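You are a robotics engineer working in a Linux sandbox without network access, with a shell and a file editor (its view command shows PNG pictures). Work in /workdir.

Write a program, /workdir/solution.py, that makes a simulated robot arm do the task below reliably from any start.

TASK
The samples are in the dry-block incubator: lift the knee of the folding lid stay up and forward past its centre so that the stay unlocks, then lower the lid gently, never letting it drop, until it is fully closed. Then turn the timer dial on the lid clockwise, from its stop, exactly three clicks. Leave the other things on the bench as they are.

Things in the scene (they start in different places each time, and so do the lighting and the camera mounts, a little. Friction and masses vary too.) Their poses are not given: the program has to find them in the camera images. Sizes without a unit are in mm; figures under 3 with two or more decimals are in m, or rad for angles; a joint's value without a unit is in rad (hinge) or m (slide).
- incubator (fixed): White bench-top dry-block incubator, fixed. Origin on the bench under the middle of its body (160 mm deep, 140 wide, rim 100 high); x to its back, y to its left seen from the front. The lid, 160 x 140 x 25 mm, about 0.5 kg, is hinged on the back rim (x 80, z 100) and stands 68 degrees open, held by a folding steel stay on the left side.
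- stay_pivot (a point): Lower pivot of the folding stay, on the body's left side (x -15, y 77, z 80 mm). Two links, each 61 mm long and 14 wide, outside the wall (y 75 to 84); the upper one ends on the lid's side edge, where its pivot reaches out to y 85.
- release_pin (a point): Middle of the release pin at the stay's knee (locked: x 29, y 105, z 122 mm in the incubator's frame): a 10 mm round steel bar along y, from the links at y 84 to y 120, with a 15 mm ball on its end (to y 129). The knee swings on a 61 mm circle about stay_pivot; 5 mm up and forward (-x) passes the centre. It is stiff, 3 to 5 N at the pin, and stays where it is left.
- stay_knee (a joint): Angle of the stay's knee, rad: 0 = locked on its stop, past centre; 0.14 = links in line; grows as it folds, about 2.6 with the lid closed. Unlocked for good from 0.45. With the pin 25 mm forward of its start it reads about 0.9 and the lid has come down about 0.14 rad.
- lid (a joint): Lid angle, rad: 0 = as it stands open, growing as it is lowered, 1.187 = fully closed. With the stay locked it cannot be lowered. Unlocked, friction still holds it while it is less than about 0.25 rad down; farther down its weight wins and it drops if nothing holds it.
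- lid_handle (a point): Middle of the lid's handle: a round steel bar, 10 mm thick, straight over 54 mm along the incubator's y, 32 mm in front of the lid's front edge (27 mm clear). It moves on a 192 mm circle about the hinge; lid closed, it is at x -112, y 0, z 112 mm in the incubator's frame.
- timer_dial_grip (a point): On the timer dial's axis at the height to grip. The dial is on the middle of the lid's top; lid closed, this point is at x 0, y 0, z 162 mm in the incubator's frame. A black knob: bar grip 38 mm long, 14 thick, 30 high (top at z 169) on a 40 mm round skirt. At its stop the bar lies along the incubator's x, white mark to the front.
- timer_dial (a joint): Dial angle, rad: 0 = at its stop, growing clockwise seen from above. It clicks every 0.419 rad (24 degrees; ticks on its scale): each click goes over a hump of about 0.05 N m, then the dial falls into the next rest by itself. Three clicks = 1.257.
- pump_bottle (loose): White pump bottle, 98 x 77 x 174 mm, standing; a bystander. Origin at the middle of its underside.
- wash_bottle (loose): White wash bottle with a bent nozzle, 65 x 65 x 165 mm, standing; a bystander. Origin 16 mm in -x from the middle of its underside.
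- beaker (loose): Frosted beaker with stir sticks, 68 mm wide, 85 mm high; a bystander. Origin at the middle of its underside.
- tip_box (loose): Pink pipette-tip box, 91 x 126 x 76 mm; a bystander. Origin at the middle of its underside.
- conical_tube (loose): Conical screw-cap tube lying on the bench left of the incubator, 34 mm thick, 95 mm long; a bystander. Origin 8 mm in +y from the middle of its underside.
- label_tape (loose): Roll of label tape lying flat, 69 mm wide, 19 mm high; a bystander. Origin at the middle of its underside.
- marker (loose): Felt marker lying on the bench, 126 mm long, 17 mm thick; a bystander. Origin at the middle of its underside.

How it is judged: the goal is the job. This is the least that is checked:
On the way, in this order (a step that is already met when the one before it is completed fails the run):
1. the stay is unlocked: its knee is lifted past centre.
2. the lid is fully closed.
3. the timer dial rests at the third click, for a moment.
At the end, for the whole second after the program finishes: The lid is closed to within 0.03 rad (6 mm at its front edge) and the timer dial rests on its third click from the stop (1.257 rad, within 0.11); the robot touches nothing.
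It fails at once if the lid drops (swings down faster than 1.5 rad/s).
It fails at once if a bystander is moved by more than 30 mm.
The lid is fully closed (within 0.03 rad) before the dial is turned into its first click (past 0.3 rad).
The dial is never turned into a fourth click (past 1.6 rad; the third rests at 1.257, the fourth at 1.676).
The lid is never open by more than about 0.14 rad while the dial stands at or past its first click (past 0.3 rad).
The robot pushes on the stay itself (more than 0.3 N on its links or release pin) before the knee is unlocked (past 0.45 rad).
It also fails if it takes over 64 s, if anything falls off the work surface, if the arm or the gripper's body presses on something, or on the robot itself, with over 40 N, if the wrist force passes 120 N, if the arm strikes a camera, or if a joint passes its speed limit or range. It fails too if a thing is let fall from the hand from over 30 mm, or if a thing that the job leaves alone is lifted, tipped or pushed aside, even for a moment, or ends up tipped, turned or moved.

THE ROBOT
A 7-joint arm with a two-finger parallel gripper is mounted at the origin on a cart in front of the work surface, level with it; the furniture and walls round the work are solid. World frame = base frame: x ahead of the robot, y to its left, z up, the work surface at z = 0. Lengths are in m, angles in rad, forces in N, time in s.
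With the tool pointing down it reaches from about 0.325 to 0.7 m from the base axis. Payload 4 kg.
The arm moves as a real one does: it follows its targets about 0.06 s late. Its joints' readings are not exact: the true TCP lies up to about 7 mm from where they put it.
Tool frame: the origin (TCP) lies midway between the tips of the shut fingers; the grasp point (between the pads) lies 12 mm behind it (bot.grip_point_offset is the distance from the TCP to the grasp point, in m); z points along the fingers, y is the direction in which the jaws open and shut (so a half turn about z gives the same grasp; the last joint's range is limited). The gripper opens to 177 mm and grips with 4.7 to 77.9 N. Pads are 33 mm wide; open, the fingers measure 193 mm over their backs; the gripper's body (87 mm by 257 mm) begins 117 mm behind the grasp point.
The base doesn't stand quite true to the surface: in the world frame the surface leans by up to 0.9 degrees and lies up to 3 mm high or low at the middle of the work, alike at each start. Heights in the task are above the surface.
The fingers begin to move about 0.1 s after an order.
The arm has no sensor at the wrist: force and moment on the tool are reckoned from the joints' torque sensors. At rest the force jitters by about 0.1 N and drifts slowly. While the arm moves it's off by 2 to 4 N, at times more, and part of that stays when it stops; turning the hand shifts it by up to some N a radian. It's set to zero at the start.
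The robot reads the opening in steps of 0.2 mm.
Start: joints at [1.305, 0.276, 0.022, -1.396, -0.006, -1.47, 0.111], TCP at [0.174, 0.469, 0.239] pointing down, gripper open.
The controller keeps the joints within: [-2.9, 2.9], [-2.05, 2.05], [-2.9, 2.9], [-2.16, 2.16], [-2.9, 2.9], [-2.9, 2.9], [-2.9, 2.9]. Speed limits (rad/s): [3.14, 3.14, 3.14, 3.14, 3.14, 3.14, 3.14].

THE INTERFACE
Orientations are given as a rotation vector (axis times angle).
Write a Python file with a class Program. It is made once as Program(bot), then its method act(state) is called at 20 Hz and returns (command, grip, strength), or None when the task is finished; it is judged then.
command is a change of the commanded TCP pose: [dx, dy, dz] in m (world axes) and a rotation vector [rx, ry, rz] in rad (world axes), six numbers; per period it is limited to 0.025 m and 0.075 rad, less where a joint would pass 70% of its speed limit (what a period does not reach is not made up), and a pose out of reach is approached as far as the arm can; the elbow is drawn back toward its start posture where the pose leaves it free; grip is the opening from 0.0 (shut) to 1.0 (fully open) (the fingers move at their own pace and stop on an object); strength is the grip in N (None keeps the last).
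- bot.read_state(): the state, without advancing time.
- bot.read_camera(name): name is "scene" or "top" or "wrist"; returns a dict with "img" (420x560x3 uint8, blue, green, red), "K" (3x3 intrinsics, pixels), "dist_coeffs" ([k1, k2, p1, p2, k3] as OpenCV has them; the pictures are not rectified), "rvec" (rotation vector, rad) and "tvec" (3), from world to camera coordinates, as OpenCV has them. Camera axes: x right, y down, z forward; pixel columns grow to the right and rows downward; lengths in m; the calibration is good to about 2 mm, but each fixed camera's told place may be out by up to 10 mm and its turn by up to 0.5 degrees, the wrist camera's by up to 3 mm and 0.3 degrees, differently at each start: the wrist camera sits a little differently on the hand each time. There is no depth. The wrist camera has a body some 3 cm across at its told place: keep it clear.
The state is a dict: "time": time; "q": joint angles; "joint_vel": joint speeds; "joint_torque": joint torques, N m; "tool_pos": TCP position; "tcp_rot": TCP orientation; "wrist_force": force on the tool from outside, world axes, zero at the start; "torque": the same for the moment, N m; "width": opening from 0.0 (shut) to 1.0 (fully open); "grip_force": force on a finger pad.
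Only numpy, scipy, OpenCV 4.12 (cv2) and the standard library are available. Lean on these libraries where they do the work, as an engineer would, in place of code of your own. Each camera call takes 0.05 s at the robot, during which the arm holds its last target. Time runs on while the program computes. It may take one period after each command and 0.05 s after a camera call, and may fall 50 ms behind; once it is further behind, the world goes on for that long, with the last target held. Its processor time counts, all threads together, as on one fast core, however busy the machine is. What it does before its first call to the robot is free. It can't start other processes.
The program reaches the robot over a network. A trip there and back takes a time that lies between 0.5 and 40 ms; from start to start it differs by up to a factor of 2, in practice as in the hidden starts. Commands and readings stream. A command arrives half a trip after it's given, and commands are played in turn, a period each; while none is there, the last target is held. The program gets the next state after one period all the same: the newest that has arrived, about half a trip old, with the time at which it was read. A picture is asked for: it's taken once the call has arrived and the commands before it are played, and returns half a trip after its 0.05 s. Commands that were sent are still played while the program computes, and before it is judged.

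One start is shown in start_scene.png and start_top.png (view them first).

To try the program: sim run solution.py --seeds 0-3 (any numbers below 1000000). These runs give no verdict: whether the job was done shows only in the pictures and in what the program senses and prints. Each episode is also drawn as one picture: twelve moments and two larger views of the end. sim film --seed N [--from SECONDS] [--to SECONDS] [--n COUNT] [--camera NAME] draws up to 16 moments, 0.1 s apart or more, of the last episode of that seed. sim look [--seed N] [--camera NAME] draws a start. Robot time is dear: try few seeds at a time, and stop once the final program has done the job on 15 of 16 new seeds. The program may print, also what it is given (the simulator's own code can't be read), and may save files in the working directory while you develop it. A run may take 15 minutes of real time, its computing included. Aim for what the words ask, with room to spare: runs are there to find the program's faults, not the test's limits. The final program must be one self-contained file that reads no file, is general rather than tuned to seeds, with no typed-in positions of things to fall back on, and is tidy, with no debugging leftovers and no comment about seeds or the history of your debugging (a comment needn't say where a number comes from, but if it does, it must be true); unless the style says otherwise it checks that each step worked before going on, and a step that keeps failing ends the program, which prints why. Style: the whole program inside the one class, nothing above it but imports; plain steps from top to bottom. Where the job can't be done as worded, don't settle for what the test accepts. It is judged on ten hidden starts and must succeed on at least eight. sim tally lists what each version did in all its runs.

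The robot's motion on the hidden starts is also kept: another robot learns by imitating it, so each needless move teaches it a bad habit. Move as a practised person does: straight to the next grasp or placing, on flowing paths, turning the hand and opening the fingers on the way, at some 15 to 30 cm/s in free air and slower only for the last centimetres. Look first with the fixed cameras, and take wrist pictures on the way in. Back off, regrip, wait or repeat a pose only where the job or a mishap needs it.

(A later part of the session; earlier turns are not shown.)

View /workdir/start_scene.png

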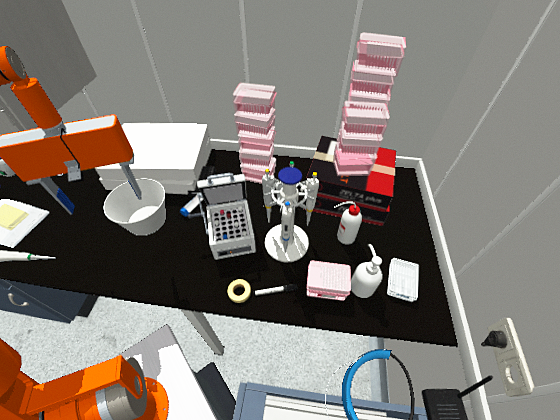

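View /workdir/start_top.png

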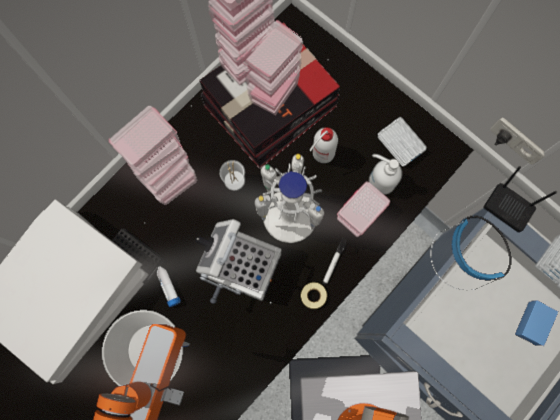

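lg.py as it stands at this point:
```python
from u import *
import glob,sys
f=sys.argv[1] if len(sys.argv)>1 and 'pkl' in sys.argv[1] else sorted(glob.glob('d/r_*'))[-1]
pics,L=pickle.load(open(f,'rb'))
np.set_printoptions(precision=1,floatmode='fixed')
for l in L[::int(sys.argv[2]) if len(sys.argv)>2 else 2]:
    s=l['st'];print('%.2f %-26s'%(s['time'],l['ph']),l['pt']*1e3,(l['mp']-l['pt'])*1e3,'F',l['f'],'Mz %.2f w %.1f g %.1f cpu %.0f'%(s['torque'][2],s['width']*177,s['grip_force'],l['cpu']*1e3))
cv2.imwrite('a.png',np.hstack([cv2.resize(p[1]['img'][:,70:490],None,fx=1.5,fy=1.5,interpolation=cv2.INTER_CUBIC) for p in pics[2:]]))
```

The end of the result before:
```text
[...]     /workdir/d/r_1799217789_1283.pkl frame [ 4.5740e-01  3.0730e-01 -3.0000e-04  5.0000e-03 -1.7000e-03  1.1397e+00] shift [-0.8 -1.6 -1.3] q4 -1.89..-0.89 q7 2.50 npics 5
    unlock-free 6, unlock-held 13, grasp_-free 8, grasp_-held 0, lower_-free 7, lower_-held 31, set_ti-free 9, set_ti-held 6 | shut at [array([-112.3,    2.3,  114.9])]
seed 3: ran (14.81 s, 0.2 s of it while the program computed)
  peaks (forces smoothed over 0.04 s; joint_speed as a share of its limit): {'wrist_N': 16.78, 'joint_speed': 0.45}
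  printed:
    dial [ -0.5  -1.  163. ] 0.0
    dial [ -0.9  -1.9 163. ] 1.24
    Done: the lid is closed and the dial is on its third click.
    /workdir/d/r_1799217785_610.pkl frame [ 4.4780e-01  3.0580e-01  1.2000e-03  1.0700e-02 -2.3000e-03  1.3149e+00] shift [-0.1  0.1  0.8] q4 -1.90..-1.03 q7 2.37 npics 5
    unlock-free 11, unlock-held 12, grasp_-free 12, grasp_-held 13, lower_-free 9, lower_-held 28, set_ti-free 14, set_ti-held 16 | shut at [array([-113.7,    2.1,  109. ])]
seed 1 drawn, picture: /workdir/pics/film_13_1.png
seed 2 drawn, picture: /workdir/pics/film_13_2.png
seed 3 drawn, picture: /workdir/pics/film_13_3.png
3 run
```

```bash
cd /workdir; python3 lg.py d/r_1799217789_1283.pkl 1 | awk '($1>2.8&&$1<4.7)||($1>8.5&&$1<9.9)'; echo; python3 lg.py d/r_1799217791_1201.pkl 2 | awk '$1>1.9'
```

View /workdir/a.png

```text
2.82 unlock_stay/move           [ 29.1 118.2 122.8] [-0.6 -0.8  7.9] F [-3.1  1.8 -0.4] Mz -0.07 w 45.0 g 0.0 cpu 0
2.87 unlock_stay/move           [ 29.1 118.0 122.1] [-0.7 -1.7  5.3] F [-1.5  1.4 -1.6] Mz -0.06 w 45.0 g 0.0 cpu 0
2.92 unlock_stay/wait           [ 29.1 118.0 122.1] [-0.9 -2.7  3.2] F [-0.8  0.3 -2.1] Mz 0.00 w 45.0 g 0.0 cpu 0
2.97 unlock_stay/wait           [ 29.1 118.0 122.1] [-1.0 -3.5  2.3] F [-1.7  0.9 -2.0] Mz -0.03 w 45.0 g 0.0 cpu 0
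3.02 unlock_stay/wait           [ 29.1 118.0 122.1] [-1.1 -4.1  2.2] F [-2.1  0.3 -0.4] Mz 0.02 w 45.0 g 0.0 cpu 0
3.07 unlock_stay/wait           [ 29.1 118.0 122.1] [-1.2 -4.4  2.0] F [-3.1  0.2 -0.6] Mz 0.01 w 40.8 g 0.0 cpu 1
3.12 unlock_stay/grasp/wait     [ 29.1 118.0 122.1] [-1.0 -4.0  1.7] F [-2.1  0.0 -0.2] Mz 0.06 w 32.7 g 0.0 cpu 0
3.17 unlock_stay/grasp/wait     [ 29.1 118.0 122.1] [-0.9 -3.3  1.3] F [-1.8 -0.7  0.7] Mz 0.00 w 23.3 g 0.0 cpu 1
3.22 unlock_stay                [ 28.9 118.0 122.3] [-0.7 -1.3 -0.1] F [-3.0 -2.6 -0.3] Mz 0.12 w 13.8 g 14.8 cpu 0
3.27 unlock_stay                [ 28.3 118.0 123.0] [-0.0 -1.4 -0.7] F [-2.9 -1.2  3.9] Mz 0.04 w 14.0 g 14.8 cpu 0
3.32 unlock_stay                [ 27.3 118.0 123.9] [ 1.0 -1.3 -1.7] F [-2.0 -5.0  1.0] Mz 0.11 w 14.0 g 15.0 cpu 0
3.37 unlock_stay                [ 26.0 118.0 125.2] [ 2.1 -1.3 -2.7] F [ 0.7 -7.8 -3.4] Mz 0.25 w 14.0 g 15.0 cpu 0
3.42 unlock_stay                [ 24.4 118.0 126.6] [ 3.1 -1.3 -3.4] F [ 0.6 -9.1 -6.0] Mz 0.32 w 14.0 g 15.0 cpu 0
3.47 unlock_stay                [ 22.6 118.0 128.0] [ 4.0 -1.3 -4.0] F [-0.4 -8.1 -6.4] Mz 0.26 w 14.0 g 15.0 cpu 0
3.52 unlock_stay                [ 20.6 118.0 129.6] [ 4.8 -1.2 -4.2] F [-0.7 -8.7 -6.4] Mz 0.31 w 14.0 g 15.0 cpu 0
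3.57 unlock_stay                [ 18.4 118.0 131.0] [ 5.5 -1.2 -4.1] F [ 2.1 -6.5 -6.0] Mz 0.13 w 14.0 g 15.0 cpu 0
3.62 unlock_stay                [ 16.2 118.0 132.4] [ 6.1 -1.2 -3.9] F [ 0.9 -7.7 -5.2] Mz 0.34 w 14.0 g 15.0 cpu 0
3.67 unlock_stay                [ 14.0 118.0 133.6] [ 6.5 -1.2 -3.5] F [ 1.0 -5.6 -5.9] Mz 0.25 w 14.0 g 15.0 cpu 0
3.72 unlock_stay                [ 11.9 118.0 134.7] [ 6.8 -1.2 -3.0] F [ 1.2 -4.3 -6.3] Mz 0.21 w 14.0 g 15.0 cpu 0
3.77 unlock_stay                [ 10.0 118.0 135.6] [ 6.8 -1.2 -2.5] F [ 2.7 -3.9 -3.3] Mz 0.20 w 14.0 g 15.0 cpu 0
3.82 unlock_stay                [  8.4 118.0 136.3] [ 6.7 -1.2 -1.9] F [ 3.3 -3.2 -2.6] Mz 0.16 w 14.0 g 15.0 cpu 0
3.87 unlock_stay                [  7.1 118.0 136.8] [ 6.4 -1.2 -1.3] F [ 3.2 -4.6 -2.8] Mz 0.29 w 14.0 g 15.0 cpu 0
3.92 unlock_stay                [  6.3 118.0 137.2] [ 5.8 -1.2 -0.7] F [ 3.1 -4.6 -1.4] Mz 0.32 w 14.0 g 15.0 cpu 0
3.97 unlock_stay                [  6.0 118.0 137.3] [ 5.0 -1.2 -0.1] F [ 2.9 -5.2 -2.6] Mz 0.36 w 14.0 g 15.0 cpu 0
4.02 unlock_stay/wait           [  6.0 118.0 137.3] [ 4.2 -1.2  0.4] F [ 2.2 -6.0 -3.2] Mz 0.38 w 14.0 g 15.0 cpu 0
4.07 unlock_stay/wait           [  6.0 118.0 137.3] [ 3.8 -1.2  0.6] F [ 2.8 -7.6 -2.8] Mz 0.42 w 14.0 g 15.0 cpu 0
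4.12 unlock_stay/release/wait   [  6.0 118.0 137.3] [ 3.8 -1.2  0.7] F [ 2.7 -7.6 -2.3] Mz 0.41 w 14.0 g 15.0 cpu 0
4.17 unlock_stay/release/wait   [  6.0 118.0 137.3] [ 3.8 -1.2  0.7] F [ 2.2 -7.3 -2.4] Mz 0.38 w 14.0 g 15.0 cpu 1
4.22 unlock_stay/release/wait   [  6.0 118.0 137.3] [ 3.8 -1.2  0.7] F [ 2.5 -7.1 -2.1] Mz 0.35 w 14.0 g 15.0 cpu 0
4.27 unlock_stay/release/wait   [  6.0 118.0 137.3] [2.4 0.6 0.0] F [-1.8 -2.3 -2.2] Mz 0.16 w 18.4 g 0.0 cpu 0
4.32 unlock_stay/release/wait   [  6.0 118.0 137.3] [ 0.6  2.3 -0.4] F [-1.6 -0.8 -0.9] Mz 0.07 w 26.4 g 0.0 cpu 1
4.37 grasp_handle/move          [  6.0 118.2 138.1] [ 1.4  3.2 -1.2] F [-1.6 -0.7  0.9] Mz 0.12 w 32.7 g 0.0 cpu 2
4.42 grasp_handle/move          [  6.0 118.9 140.5] [ 2.0  2.5 -3.4] F [ 0.2 -0.9  0.9] Mz 0.12 w 34.9 g 0.0 cpu 0
4.47 grasp_handle/move          [  5.9 120.0 144.4] [ 1.5  1.3 -6.4] F [ 0.5 -0.3 -0.2] Mz 0.06 w 35.6 g 0.0 cpu 0
4.52 grasp_handle/move          [  5.8 121.4 149.6] [ 0.7 -0.0 -9.5] F [-0.5  1.6  1.1] Mz -0.10 w 35.8 g 0.0 cpu 0
4.57 grasp_handle/move          [  5.6 123.0 156.2] [ -0.4  -1.1 -12.7] F [ 0.2 -0.1 -0.4] Mz 0.01 w 36.0 g 0.0 cpu 0
4.62 grasp_handle/move          [  5.3 124.7 164.0] [ -1.2  -1.8 -15.5] F [-1.2 -0.3 -1.7] Mz 0.02 w 36.0 g 0.0 cpu 0
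4.67 grasp_handle/move          [  4.8 126.2 172.9] [ -0.8  -2.1 -17.6] F [-1.2  1.0 -1.3] Mz -0.06 w 36.0 g 0.0 cpu 0
8.52 lower_lid                  [-111.7    0.0  116.2] [-0.5  2.4  1.1] F [-3.2  5.2 -0.9] Mz 0.01 w 9.7 g 15.0 cpu 0
8.57 lower_lid                  [-111.8    0.0  115.5] [-0.5  2.4  1.1] F [-4.1  6.3 -1.3] Mz -0.04 w 9.7 g 15.0 cpu 1
8.62 lower_lid                  [-111.8    0.0  114.7] [-0.5  2.5  1.2] F [-4.6  5.9 -0.8] Mz 0.01 w 9.7 g 15.0 cpu 1
8.67 lower_lid                  [-111.9    0.0  113.9] [-0.4  2.4  1.3] F [-4.5  7.3  5.7] Mz -0.03 w 9.7 g 15.0 cpu 0
8.72 lower_lid                  [-111.9    0.0  113.2] [-0.4  2.4  2.0] F [-6.9 10.2 11.4] Mz -0.15 w 9.7 g 15.0 cpu 0
8.77 lower_lid                  [-112.0    0.0  112.4] [-0.3  2.4  2.6] F [-9.1 12.5 17.3] Mz -0.23 w 9.7 g 15.0 cpu 0
8.82 lower_lid/release/wait     [-112.0    0.0  112.4] [-0.3  2.3  2.5] F [-10.9  13.9  24.0] Mz -0.25 w 9.7 g 15.0 cpu 0
8.87 lower_lid/release/wait     [-112.0    0.0  112.4] [-0.3  2.3  2.4] F [-10.9  15.4  28.5] Mz -0.33 w 9.7 g 15.0 cpu 0
8.92 lower_lid/release/wait     [-112.0    0.0  112.4] [-0.3  2.3  2.4] F [-11.2  15.1  28.3] Mz -0.31 w 9.7 g 15.0 cpu 0
8.97 lower_lid/release/wait     [-112.0    0.0  112.4] [ 0.5 -0.0  1.4] F [-0.4  0.5 -2.0] Mz -0.03 w 14.1 g 0.0 cpu 0
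9.02 set_timer/move             [-112.0    0.1  113.6] [-0.0 -1.6  0.2] F [-2.6  1.2  1.6] Mz -0.08 w 21.8 g 0.0 cpu 0
9.07 set_timer/move             [-111.9    0.5  117.1] [-0.9 -2.3 -3.7] F [-2.0  0.9 -0.6] Mz -0.12 w 25.9 g 0.0 cpu 0
9.12 set_timer/move             [-111.6    1.1  122.7] [-0.9 -2.9 -8.9] F [-0.5  0.3 -0.1] Mz -0.06 w 27.2 g 0.0 cpu 0
9.17 set_timer/move             [-110.8    2.0  130.0] [ -2.3  -3.0 -13.8] F [-4.3 -1.1 -1.9] Mz 0.09 w 27.7 g 0.0 cpu 1
9.22 set_timer/move             [-109.3    2.9  138.8] [ -4.2  -2.8 -17.6] F [-2.2 -0.5 -1.4] Mz 0.04 w 27.9 g 0.0 cpu 0
9.27 set_timer/move             [-106.8    4.0  148.7] [ -7.2  -2.4 -21.0] F [-2.3 -0.2 -1.7] Mz 0.02 w 27.9 g 0.0 cpu 0
9.32 set_timer/move             [-102.8    5.2  159.2] [-10.1  -2.3 -23.1] F [-3.0  1.6 -0.9] Mz -0.10 w 27.9 g 0.0 cpu 0
9.37 set_timer/move             [-97.2   6.4 169.9] [-13.0  -2.5 -23.9] F [-3.0  2.3 -1.3] Mz -0.15 w 27.9 g 0.0 cpu 0
9.42 set_timer/move             [-89.8   7.5 180.1] [-16.1  -2.5 -23.5] F [-3.6  0.5 -0.4] Mz 0.02 w 28.1 g 0.0 cpu 0
9.47 set_timer/move             [-80.8   8.6 189.2] [-19.3  -2.5 -22.0] F [-2.3  0.9 -2.1] Mz -0.07 w 32.3 g 0.0 cpu 0
9.52 set_timer/move             [-70.5   9.5 197.0] [-22.1  -2.4 -19.4] F [-4.0  0.3 -0.4] Mz 0.02 w 40.4 g 0.0 cpu 0
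9.57 set_timer/move             [-59.3  10.3 203.0] [-24.1  -2.1 -15.5] F [-4.3  2.1 -0.1] Mz -0.13 w 49.6 g 0.0 cpu 0
9.62 set_timer/move             [-47.8  10.9 207.1] [-24.7  -1.7 -10.9] F [-2.9  1.9  1.7] Mz -0.12 w 57.5 g 0.0 cpu 0
9.67 set_timer/move             [-36.5  11.3 209.4] [-24.1  -0.7  -6.9] F [-1.6  1.6  0.1] Mz -0.12 w 60.4 g 0.0 cpu 1
9.72 set_timer/move             [-26.0  11.6 210.0] [-22.4   0.4  -3.3] F [-1.3  0.2  1.6] Mz 0.08 w 61.5 g 0.0 cpu 1
9.77 set_timer/move             [-16.7  11.8 209.2] [-20.4   0.6  -0.2] F [-3.2  1.5  0.4] Mz -0.01 w 61.9 g 0.0 cpu 0
9.82 set_timer/move             [ -9.1  11.9 207.4] [-17.4   0.9   2.2] F [-2.5  1.0 -0.1] Mz 0.02 w 61.9 g 0.0 cpu 0
9.87 set_timer/move             [ -3.5  12.0 205.0] [-12.5   1.2   3.6] F [-1.0  0.9 -0.4] Mz 0.09 w 62.1 g 0.0 cpu 0

1.95 unlock_stay/move           [ 20.7 140.9 191.4] [-2.8  4.9 14.6] F [1.5 3.3 0.7] Mz 0.01 w 45.0 g 0.0 cpu 0
2.05 unlock_stay/move           [ 23.3 136.6 178.0] [-2.9  4.0 16.5] F [ 0.0  2.8 -1.2] Mz -0.08 w 45.0 g 0.0 cpu 0
2.15 unlock_stay/move           [ 25.7 132.0 163.8] [-3.1  3.0 17.3] F [ 1.9  4.1 -1.2] Mz 0.03 w 45.0 g 0.0 cpu 0
2.25 unlock_stay/move           [ 27.5 127.4 149.9] [-2.7  2.4 17.0] F [ 3.7  2.6 -0.4] Mz 0.24 w 45.0 g 0.0 cpu 1
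2.35 unlock_stay/move           [ 28.6 123.2 137.6] [-2.2  1.7 15.2] F [ 1.9  1.9 -1.6] Mz 0.10 w 45.0 g 0.0 cpu 0
2.45 unlock_stay/move           [ 29.0 120.1 128.1] [-1.7  0.9 12.2] F [ 1.3  3.1 -1.6] Mz 0.03 w 45.0 g 0.0 cpu 0
2.55 unlock_stay/move           [ 29.1 118.2 122.8] [-1.8 -0.5  7.8] F [ 1.5  3.2 -0.6] Mz 0.04 w 45.0 g 0.0 cpu 0
2.65 unlock_stay/wait           [ 29.1 118.0 122.1] [-2.4 -2.8  3.2] F [ 1.1  3.8 -0.5] Mz -0.02 w 45.0 g 0.0 cpu 0
2.75 unlock_stay/wait           [ 29.1 118.0 122.1] [-2.9 -4.2  2.4] F [ 1.2  4.1 -1.8] Mz 0.01 w 45.0 g 0.0 cpu 0
2.85 unlock_stay/grasp/wait     [ 29.1 118.0 122.1] [-2.2 -3.3  2.1] F [ 1.5  4.5 -0.8] Mz 0.00 w 32.7 g 0.0 cpu 0
2.95 unlock_stay                [ 28.9 118.0 122.3] [-1.1 -1.4  0.7] F [-11.7   3.9   7.0] Mz -0.69 w 13.8 g 14.9 cpu 0
3.05 unlock_stay                [ 27.3 118.0 123.9] [ 0.6 -1.4 -1.0] F [-2.3  1.6  6.5] Mz -0.21 w 14.0 g 15.0 cpu 0
3.15 unlock_stay                [ 24.4 118.0 126.6] [ 3.3 -1.3 -3.3] F [ 2.1 -3.9 -3.6] Mz 0.11 w 14.0 g 15.0 cpu 1
3.25 unlock_stay                [ 20.6 118.0 129.6] [ 5.8 -1.3 -4.9] F [  2.3  -6.5 -10.0] Mz 0.19 w 14.0 g 15.0 cpu 0
3.35 unlock_stay                [ 16.2 118.0 132.4] [ 7.3 -1.2 -4.7] F [ 3.1 -3.4 -8.7] Mz 0.12 w 14.0 g 15.0 cpu 0
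3.45 unlock_stay                [ 11.9 118.0 134.7] [ 8.2 -1.2 -3.8] F [ 4.0 -5.1 -6.6] Mz 0.18 w 14.0 g 15.0 cpu 0
3.55 unlock_stay                [  8.4 118.0 136.3] [ 8.5 -1.2 -2.7] F [ 6.5 -7.2 -8.0] Mz 0.44 w 14.0 g 15.0 cpu 0
3.65 unlock_stay                [  6.3 118.0 137.2] [ 7.8 -1.2 -1.4] F [ 4.3 -4.4 -6.1] Mz 0.21 w 14.0 g 15.0 cpu 0
3.75 unlock_stay/wait           [  6.0 118.0 137.3] [ 6.4 -1.2 -0.4] F [ 6.1 -4.7 -7.1] Mz 0.36 w 14.0 g 15.0 cpu 0
3.85 unlock_stay/release/wait   [  6.0 118.0 137.3] [ 6.0 -1.2 -0.2] F [ 7.4 -2.9 -7.1] Mz 0.44 w 14.0 g 15.0 cpu 0
3.95 unlock_stay/release/wait   [  6.0 118.0 137.3] [ 6.0 -1.2 -0.1] F [ 7.2 -2.9 -6.2] Mz 0.43 w 14.0 g 15.0 cpu 0
4.05 unlock_stay/release/wait   [  6.0 118.0 137.3] [ 2.0  1.6 -1.2] F [ 0.8  4.9 -2.3] Mz 0.03 w 26.4 g 0.0 cpu 0
4.15 unlock_stay/move           [  5.8 118.8 139.6] [ 2.8  1.6 -3.2] F [ 2.4  3.1 -2.2] Mz 0.12 w 41.7 g 0.0 cpu 1
4.25 unlock_stay/move           [  4.1 124.0 155.6] [  1.7  -3.3 -17.0] F [ 1.9  4.3 -2.8] Mz 0.04 w 44.6 g 0.0 cpu 0
4.35 unlock_stay/move           [  1.6 132.0 179.7] [ -1.7  -8.1 -26.7] F [ 1.4  4.6 -3.9] Mz 0.02 w 45.0 g 0.0 cpu 0
4.45 unlock_stay/move           [ -1.0 140.0 203.8] [ -0.6  -8.5 -26.3] F [-0.7  3.2 -1.6] Mz -0.14 w 45.0 g 0.0 cpu 0
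4.55 unlock_stay/move           [ -2.6 145.2 219.7] [ -0.4  -5.6 -17.7] F [3.2 2.7 0.3] Mz 0.21 w 45.0 g 0.0 cpu 0
4.65 unlock_stay/move           [ -2.3 145.0 219.1] [-0.9  0.6 -1.0] F [0.2 4.2 0.6] Mz -0.04 w 45.0 g 0.0 cpu 49
4.81 unlock_stay/move           [ -0.8 142.0 209.6] [-1.4  4.1 10.6] F [1.5 2.7 1.8] Mz 0.07 w 45.0 g 0.0 cpu 0
4.91 unlock_stay/move           [  1.2 137.9 196.9] [-0.1  5.7 14.6] F [-0.5  4.8 -0.9] Mz -0.15 w 45.0 g 0.0 cpu 0
5.01 unlock_stay/move           [  3.1 133.1 182.5] [ 0.4  7.3 15.7] F [ 1.1  2.9 -0.0] Mz 0.02 w 45.0 g 0.0 cpu 0
5.11 unlock_stay/move           [  4.6 128.3 167.8] [ 1.1  8.3 15.5] F [1.8 4.3 1.3] Mz 0.05 w 45.0 g 0.0 cpu 0
5.21 unlock_stay/move           [  5.5 123.8 154.4] [ 1.6  8.2 13.9] F [ 2.1  2.4 -0.3] Mz 0.11 w 45.0 g 0.0 cpu 0
5.31 unlock_stay/move           [  5.9 120.3 144.0] [ 2.1  7.3 11.0] F [ 2.5  3.4 -0.1] Mz 0.13 w 45.0 g 0.0 cpu 0
5.41 unlock_stay/move           [  6.0 118.3 138.1] [2.2 5.6 6.5] F [-0.2  4.1  0.3] Mz -0.11 w 45.0 g 0.0 cpu 1
5.51 unlock_stay/wait           [  6.0 118.0 137.3] [1.5 2.8 1.2] F [ 1.3  4.0 -1.2] Mz 0.01 w 45.0 g 0.0 cpu 0
5.61 unlock_stay/wait           [  6.0 118.0 137.3] [0.4 0.6 0.3] F [ 1.4  5.4 -0.8] Mz -0.02 w 45.0 g 0.0 cpu 0
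5.71 unlock_stay/grasp/wait     [  6.0 118.0 137.3] [0.3 0.4 0.4] F [ 0.3  5.6 -0.2] Mz -0.10 w 32.7 g 0.0 cpu 0
5.81 unlock_stay                [  6.0 118.0 137.3] [4.7 0.4 1.2] F [ 7.8 -0.2 -0.7] Mz -0.04 w 13.8 g 14.2 cpu 0
5.91 unlock_stay                [  6.0 118.0 137.3] [4.5 0.3 1.2] F [4.6 5.7 3.1] Mz 0.24 w 14.0 g 15.0 cpu 0
6.01 unlock_stay                [  6.0 118.0 137.3] [4.5 0.3 1.2] F [4.6 7.2 4.9] Mz 0.23 w 14.0 g 15.0 cpu 0
6.11 unlock_stay                [  6.0 118.0 137.3] [4.5 0.3 1.1] F [4.6 7.1 6.0] Mz 0.24 w 14.0 g 15.0 cpu 0
6.21 unlock_stay                [  6.0 118.0 137.3] [4.5 0.3 1.1] F [4.3 7.6 7.1] Mz 0.21 w 14.0 g 15.0 cpu 0
6.31 unlock_stay                [  6.0 118.0 137.3] [4.5 0.3 1.1] F [4.3 8.2 7.7] Mz 0.19 w 14.0 g 15.0 cpu 0
6.41 unlock_stay                [  6.0 118.0 137.3] [4.5 0.3 1.1] F [4.1 8.8 8.3] Mz 0.17 w 14.0 g 15.0 cpu 0
6.51 unlock_stay                [  6.0 118.0 137.3] [4.5 0.3 1.1] F [3.9 8.5 8.7] Mz 0.16 w 14.0 g 15.0 cpu 0
6.61 unlock_stay/wait           [  6.0 118.0 137.3] [4.6 0.3 1.0] F [4.1 8.5 8.9] Mz 0.19 w 14.0 g 15.0 cpu 0
6.71 unlock_stay/release/wait   [  6.0 118.0 137.3] [4.6 0.3 1.0] F [4.1 8.9 9.6] Mz 0.19 w 14.0 g 15.0 cpu 0
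6.81 unlock_stay/release/wait   [  6.0 118.0 137.3] [4.6 0.3 1.0] F [4.2 8.4 9.7] Mz 0.20 w 14.0 g 15.0 cpu 0
6.91 unlock_stay/release/wait   [  6.0 118.0 137.3] [-0.7  0.5 -0.5] F [-2.5  4.9  0.6] Mz -0.13 w 26.4 g 0.0 cpu 0
7.01 grasp_handle/move          [  6.0 118.9 140.5] [-1.7 -1.1 -4.1] F [1.9 1.0 1.1] Mz 0.13 w 34.9 g 0.0 cpu 0
7.11 grasp_handle/move          [  5.8 121.4 149.6] [ -2.5  -2.7 -11.7] F [ 2.0  4.0 -1.2] Mz 0.01 w 35.8 g 0.0 cpu 0
7.21 grasp_handle/move          [  5.3 124.7 164.0] [ -2.7  -2.8 -17.4] F [ 0.0  4.9 -0.8] Mz -0.12 w 36.0 g 0.0 cpu 0
7.31 grasp_handle/move          [  4.1 127.6 182.8] [ -0.4  -2.3 -20.6] F [1.4 4.7 0.2] Mz 0.00 w 36.0 g 0.0 cpu 0
7.41 grasp_handle/move          [  2.0 129.1 205.3] [  1.5  -0.1 -23.8] F [ 1.2  5.3 -0.3] Mz -0.00 w 36.0 g 0.0 cpu 0
7.51 grasp_handle/move          [ -1.0 127.8 230.2] [  2.5   2.7 -26.2] F [-0.3  3.7 -0.7] Mz -0.08 w 36.0 g 0.0 cpu 0
7.61 grasp_handle/move          [ -4.9 121.9 256.2] [  4.3   8.1 -27.2] F [ 1.8  5.0 -3.0] Mz 0.06 w 36.0 g 0.0 cpu 0
7.71 grasp_handle/move          [ -9.2 110.2 281.1] [  5.4  14.5 -25.9] F [ 1.2  4.0 -0.3] Mz 0.05 w 36.0 g 0.0 cpu 0
7.81 grasp_handle/move          [-13.3  92.0 301.6] [  5.3  21.1 -21.4] F [ 0.5  4.8 -0.1] Mz -0.03 w 36.0 g 0.0 cpu 0
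7.91 grasp_handle/move          [-15.9  68.6 314.3] [  4.0  26.4 -12.5] F [-0.5  6.7 -0.7] Mz -0.09 w 36.0 g 0.0 cpu 0
8.01 grasp_handle/move          [-16.2  43.7 317.2] [ 1.7 27.7 -1.6] F [ 0.9  3.9 -0.5] Mz 0.02 w 36.0 g 0.0 cpu 0
8.11 grasp_handle/move          [-14.1  22.3 310.8] [-1.7 24.3  7.8] F [0.7 2.8 0.9] Mz -0.01 w 36.0 g 0.0 cpu 0
8.21 grasp_handle/move          [-10.2   8.4 298.5] [-6.5 15.5 13.2] F [ 1.5  2.5 -0.9] Mz 0.04 w 36.0 g 0.0 cpu 0
8.31 grasp_handle/move          [ -6.1   2.0 285.9] [-8.2  6.5 14.0] F [-1.1  2.6 -3.1] Mz -0.12 w 36.0 g 0.0 cpu 0
8.41 grasp_handle/move          [ -3.2   0.2 277.1] [-4.5  1.8 12.1] F [ 2.5  3.2 -2.0] Mz 0.09 w 36.0 g 0.0 cpu 0
8.51 grasp_handle/move          [ -2.2   0.0 273.9] [-2.4  0.3  5.6] F [ 0.4  3.2 -1.5] Mz -0.04 w 36.0 g 0.0 cpu 0
8.61 grasp_handle/grasp/wait    [ -2.2   0.0 273.9] [-0.5  0.5  1.4] F [ 1.2  4.0 -1.1] Mz 0.02 w 36.0 g 0.0 cpu 0
8.71 grasp_handle/grasp/wait    [ -2.2   0.0 273.9] [0.7 0.9 0.6] F [-0.2  3.6 -0.4] Mz -0.07 w 31.6 g 0.0 cpu 0
8.81 grasp_handle/grasp/wait    [ -2.2   0.0 273.9] [2.9 1.4 0.3] F [2.3 2.0 1.1] Mz -0.09 w 14.3 g 0.3 cpu 0
8.91 lower_lid                  [ -3.2   0.0 273.5] [3.9 1.7 0.4] F [-1.7  7.5  6.3] Mz -0.05 w 9.7 g 15.0 cpu 0
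9.01 lower_lid                  [ -6.1   0.0 272.0] [5.7 1.7 1.3] F [-0.5  6.0  4.6] Mz 0.08 w 9.7 g 15.0 cpu 0
9.11 lower_lid                  [-10.7   0.0 269.6] [7.6 1.7 2.3] F [-2.4  8.0  6.0] Mz -0.08 w 9.7 g 15.0 cpu 0
9.21 lower_lid                  [-16.8   0.0 266.3] [9.1 1.7 3.3] F [0.0 7.6 7.0] Mz 0.21 w 9.7 g 15.0 cpu 0
9.31 lower_lid                  [-23.9   0.0 261.9] [10.1  1.7  4.2] F [0.7 7.8 4.9] Mz 0.25 w 9.7 g 15.0 cpu 1
9.41 lower_lid                  [-32.0   0.0 256.4] [10.4  1.8  4.8] F [0.3 5.8 2.0] Mz 0.10 w 9.7 g 15.0 cpu 0
9.51 lower_lid                  [-40.6   0.0 249.9] [10.1  1.9  5.2] F [2.2 5.0 2.6] Mz 0.10 w 9.7 g 15.0 cpu 0
9.61 lower_lid                  [-49.5   0.0 242.3] [10.1  1.9  6.1] F [1.0 5.3 2.0] Mz -0.02 w 9.7 g 15.0 cpu 0
9.71 lower_lid                  [-58.4   0.0 233.7] [9.7 1.9 7.1] F [2.8 6.1 0.2] Mz 0.17 w 9.7 g 15.0 cpu 1
9.81 lower_lid                  [-67.0   0.0 224.1] [9.1 1.9 8.4] F [1.4 6.9 0.3] Mz 0.07 w 9.7 g 15.0 cpu 0
9.91 lower_lid                  [-75.1   0.0 213.8] [ 9.0  2.0 10.4] F [ 2.4  8.5 -1.3] Mz 0.06 w 9.7 g 15.0 cpu 0
10.01 lower_lid                  [-82.6   0.0 202.9] [ 7.9  2.0 11.5] F [1.5 7.1 0.6] Mz 0.12 w 9.7 g 15.0 cpu 0
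10.11 lower_lid                  [-89.2   0.0 191.6] [ 6.2  2.0 11.5] F [-0.7  9.7  1.5] Mz -0.03 w 9.7 g 15.0 cpu 1
10.21 lower_lid                  [-94.9   0.0 180.2] [ 4.8  2.0 11.3] F [-1.9  9.0 -2.5] Mz -0.16 w 9.7 g 15.0 cpu 0
10.31 lower_lid                  [-99.6   0.0 169.0] [ 3.5  2.0 10.9] F [ 1.7  9.3 -0.2] Mz 0.20 w 9.7 g 15.0 cpu 1
10.41 lower_lid                  [-103.4    0.0  158.2] [ 2.2  2.1 10.3] F [-0.2  9.7 -0.3] Mz 0.01 w 9.7 g 15.0 cpu 0
10.51 lower_lid                  [-106.3    0.0  148.1] [1.3 2.1 9.6] F [ 1.4  9.7 -1.3] Mz 0.07 w 9.7 g 15.0 cpu 0
10.61 lower_lid                  [-108.4    0.0  139.0] [0.5 2.1 8.5] F [-0.2  7.5 -2.5] Mz -0.05 w 9.7 g 15.0 cpu 0
10.71 lower_lid                  [-109.8    0.0  131.2] [-0.2  2.2  7.2] F [-0.0  9.8 -0.4] Mz -0.11 w 9.7 g 15.0 cpu 0
10.81 lower_lid                  [-110.8    0.0  124.9] [-0.8  2.2  5.6] F [ 0.9  9.2 -1.5] Mz -0.03 w 9.7 g 15.0 cpu 0
10.91 lower_lid                  [-111.3    0.0  120.3] [-1.3  2.2  3.9] F [ 0.7 11.3 -1.9] Mz -0.12 w 9.7 g 15.0 cpu 0
11.01 lower_lid                  [-111.6    0.0  117.8] [-1.7  2.3  1.8] F [ 0.8  9.2 -0.9] Mz -0.07 w 9.7 g 15.0 cpu 0
11.11 lower_lid                  [-111.7    0.0  116.2] [-1.8  2.3  0.7] F [ 1.1 10.4 -2.5] Mz -0.09 w 9.7 g 15.0 cpu 0
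11.21 lower_lid                  [-111.8    0.0  114.7] [-1.8  2.3  0.8] F [-1.4 10.2 -0.6] Mz -0.28 w 9.7 g 15.0 cpu 0
11.31 lower_lid                  [-111.9    0.0  113.2] [-1.9  2.3  0.9] F [-2.0  9.6 -1.2] Mz -0.33 w 9.7 g 15.0 cpu 1
11.41 lower_lid                  [-112.0    0.0  111.6] [-1.9  2.3  0.9] F [-0.7  9.1  0.3] Mz -0.22 w 9.7 g 15.0 cpu 0
11.51 lower_lid                  [-112.1    0.0  110.1] [-1.9  2.4  0.9] F [-1.6  7.8 -0.4] Mz -0.25 w 9.7 g 15.0 cpu 0
11.61 lower_lid                  [-112.2    0.0  108.5] [-2.0  2.4  0.9] F [-0.8  9.2 -1.2] Mz -0.22 w 9.7 g 15.0 cpu 0
11.71 lower_lid/release/wait     [-112.2    0.0  108.5] [-2.0  2.3  0.5] F [-3.9 14.5  9.6] Mz -0.45 w 9.7 g 15.0 cpu 0
11.81 lower_lid/release/wait     [-112.2    0.0  108.5] [-0.5 -0.8  0.8] F [0.0 2.9 0.2] Mz -0.16 w 14.1 g 0.0 cpu 0
11.91 set_timer/move             [-112.1    0.5  113.4] [-1.0 -1.6 -4.2] F [-0.1  4.1 -1.5] Mz 0.02 w 25.9 g 0.0 cpu 0
12.01 set_timer/move             [-111.0    2.0  126.4] [ -3.0  -3.7 -14.3] F [-1.2  0.4 -2.6] Mz -0.05 w 27.7 g 0.0 cpu 0
12.11 set_timer/move             [-106.9    4.0  145.3] [ -4.4  -3.1 -20.3] F [ 1.1  3.1 -3.3] Mz 0.03 w 27.9 g 0.0 cpu 0
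12.21 set_timer/move             [-97.3   6.4 166.8] [ -9.9  -3.0 -22.9] F [0.6 1.7 0.2] Mz 0.01 w 27.9 g 0.0 cpu 0
12.31 set_timer/move             [-81.1   8.6 186.7] [-18.2  -1.6 -22.7] F [-0.1  3.3 -1.3] Mz -0.04 w 32.3 g 0.0 cpu 0
12.41 set_timer/move             [-59.7  10.3 201.2] [-24.4  -2.2 -16.8] F [-0.0  3.8  1.4] Mz -0.03 w 49.6 g 0.0 cpu 0
12.51 set_timer/move             [-36.9  11.3 208.5] [-25.5  -1.5  -8.9] F [0.6 4.0 2.1] Mz -0.00 w 60.4 g 0.0 cpu 0
12.61 set_timer/move             [-16.9  11.8 209.0] [-20.5   0.2  -0.5] F [2.4 5.1 0.8] Mz 0.05 w 61.9 g 0.0 cpu 0
12.71 set_timer/move             [ -3.5  12.0 205.0] [-14.9   1.1   3.8] F [ 0.4  3.9 -0.5] Mz -0.06 w 62.1 g 0.0 cpu 0
12.81 set_timer/move             [ -0.1  10.7 198.9] [-5.2  3.1  5.7] F [ 2.2  3.6 -2.0] Mz 0.06 w 62.1 g 0.0 cpu 204
13.01 set_timer/move             [ -0.3   7.8 190.2] [ 2.6  3.9 10.4] F [-1.4  3.0  2.3] Mz -0.22 w 62.1 g 0.0 cpu 0
13.11 set_timer/move             [ -0.5   5.0 181.3] [ 3.6  4.3 10.3] F [ 0.2  3.7 -0.8] Mz -0.10 w 62.1 g 0.0 cpu 0
13.21 set_timer/move             [ -0.7   2.4 173.3] [2.3 3.7 8.6] F [1.3 4.1 1.6] Mz 0.00 w 62.1 g 0.0 cpu 0
13.31 set_timer/move             [ -0.9   0.3 167.1] [1.5 2.9 6.4] F [ 1.3  4.1 -0.9] Mz 0.00 w 62.1 g 0.0 cpu 0
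13.41 set_timer/move             [ -1.0  -0.8 163.5] [0.9 1.9 3.4] F [ 0.3  4.3 -0.1] Mz -0.07 w 62.1 g 0.0 cpu 0
13.51 set_timer/grasp/wait       [ -1.0  -1.0 163.0] [0.5 0.8 0.3] F [2.2 3.3 1.1] Mz 0.11 w 62.1 g 0.0 cpu 0
13.61 set_timer/grasp/wait       [ -1.0  -1.0 163.0] [ 0.3  0.3 -0.2] F [ 1.5  3.2 -0.6] Mz 0.04 w 62.1 g 0.0 cpu 0
13.71 set_timer/grasp/wait       [ -1.0  -1.0 163.0] [-0.1 -0.1 -0.1] F [ 2.2  3.5 -0.9] Mz 0.11 w 49.8 g 0.0 cpu 0
13.81 set_timer                  [ -1.0  -1.0 163.0] [-0.4 -0.3 -0.0] F [ 2.3  2.6 -3.0] Mz 0.12 w 37.8 g 10.0 cpu 0
13.91 set_timer                  [ -1.0  -1.0 163.0] [-0.4 -0.3 -0.1] F [1.6 5.1 2.8] Mz 0.08 w 37.8 g 10.0 cpu 0
14.01 set_timer                  [ -1.0  -1.0 163.0] [-0.4 -0.3 -0.2] F [1.0 2.7 3.6] Mz 0.06 w 37.8 g 10.0 cpu 0
14.11 set_timer                  [ -1.0  -1.0 163.0] [-0.4 -0.3 -0.2] F [0.3 3.5 3.0] Mz 0.01 w 37.8 g 10.0 cpu 0
14.21 set_timer                  [ -1.0  -1.0 163.0] [-0.3 -0.3 -0.3] F [2.3 3.5 1.9] Mz 0.16 w 37.8 g 10.0 cpu 0
14.31 set_timer                  [ -1.0  -1.0 163.0] [-0.4 -0.3 -0.4] F [1.2 5.0 1.9] Mz -0.10 w 37.8 g 10.0 cpu 0
14.41 set_timer                  [ -1.0  -1.0 163.0] [-0.5 -0.3 -0.6] F [3.5 4.5 2.4] Mz 0.02 w 37.8 g 10.0 cpu 0
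14.51 set_timer                  [ -1.0  -1.0 163.0] [-0.5 -0.3 -0.7] F [2.2 3.9 0.6] Mz -0.06 w 37.8 g 10.0 cpu 0
14.61 set_timer                  [ -1.0  -1.0 163.0] [-0.5 -0.4 -0.9] F [ 1.5  3.0 -0.1] Mz -0.08 w 37.8 g 10.0 cpu 0
14.71 set_timer                  [ -1.0  -1.0 163.0] [-0.7 -0.4 -1.0] F [2.5 2.8 1.7] Mz -0.13 w 37.8 g 10.0 cpu 0
14.81 set_timer                  [ -1.0  -1.0 163.0] [-0.8 -0.5 -1.2] F [2.7 4.4 0.4] Mz -0.27 w 37.8 g 10.0 cpu 0
14.91 set_timer                  [ -1.0  -1.0 163.0] [-0.8 -0.6 -1.3] F [3.1 7.5 1.8] Mz -0.49 w 37.8 g 10.0 cpu 1
15.01 set_timer                  [ -1.0  -1.0 163.0] [-0.9 -0.6 -1.4] F [0.9 5.7 0.6] Mz -0.45 w 37.8 g 10.0 cpu 0
15.11 set_timer                  [ -1.0  -1.0 163.0] [-1.1 -0.7 -1.5] F [-0.2  6.3  2.6] Mz -0.61 w 37.8 g 10.0 cpu 0
15.21 set_timer                  [ -1.0  -1.0 163.0] [-1.1 -0.7 -1.5] F [ 3.7  6.0 -1.4] Mz -0.57 w 37.8 g 10.0 cpu 1
15.31 set_timer                  [ -1.0  -1.0 163.0] [-1.2 -0.7 -1.6] F [ 4.2  7.1 -0.9] Mz -0.67 w 37.8 g 10.0 cpu 0
15.41 set_timer/wait             [ -1.0  -1.0 163.0] [-1.2 -0.7 -1.6] F [ 4.4  6.0 -0.5] Mz -0.57 w 37.8 g 10.0 cpu 0
15.51 set_timer/release/wait     [ -1.0  -1.0 163.0] [-1.2 -0.7 -1.6] F [ 2.2  3.6 -0.1] Mz -0.35 w 37.8 g 10.0 cpu 0
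15.61 set_timer/release/wait     [ -1.0  -1.0 163.0] [-1.2 -0.7 -1.6] F [1.8 4.1 1.4] Mz -0.39 w 37.8 g 10.0 cpu 0
15.71 set_timer/release/wait     [ -1.0  -1.0 163.0] [ 0.9  0.5 -2.8] F [ 4.3  4.7 -0.9] Mz -0.38 w 50.1 g 0.0 cpu 0
15.81 set_timer/move             [  1.5  -0.2 168.7] [ 0.0  0.7 -7.9] F [ 5.1  3.8 -2.7] Mz -0.33 w 60.4 g 0.0 cpu 0
15.91 set_timer/move             [  7.4   1.7 181.9] [ -4.5   0.2 -15.5] F [ 5.7  5.4 -3.1] Mz -0.45 w 61.9 g 0.0 cpu 0
16.01 set_timer/move             [ 13.9   3.8 196.6] [ -6.3  -1.6 -16.1] F [3.4 4.2 0.1] Mz -0.36 w 62.1 g 0.0 cpu 0
16.11 set_timer/move             [ 18.4   5.3 206.8] [-4.6 -2.0 -9.4] F [ 3.9  4.0 -0.7] Mz -0.31 w 62.1 g 0.0 cpu 0
16.21                            [ 19.1   5.5 208.3] [ 0.5 -0.1  0.7] F [4.5 3.6 1.1] Mz -0.29 w 62.1 g 0.0 cpu 301
```

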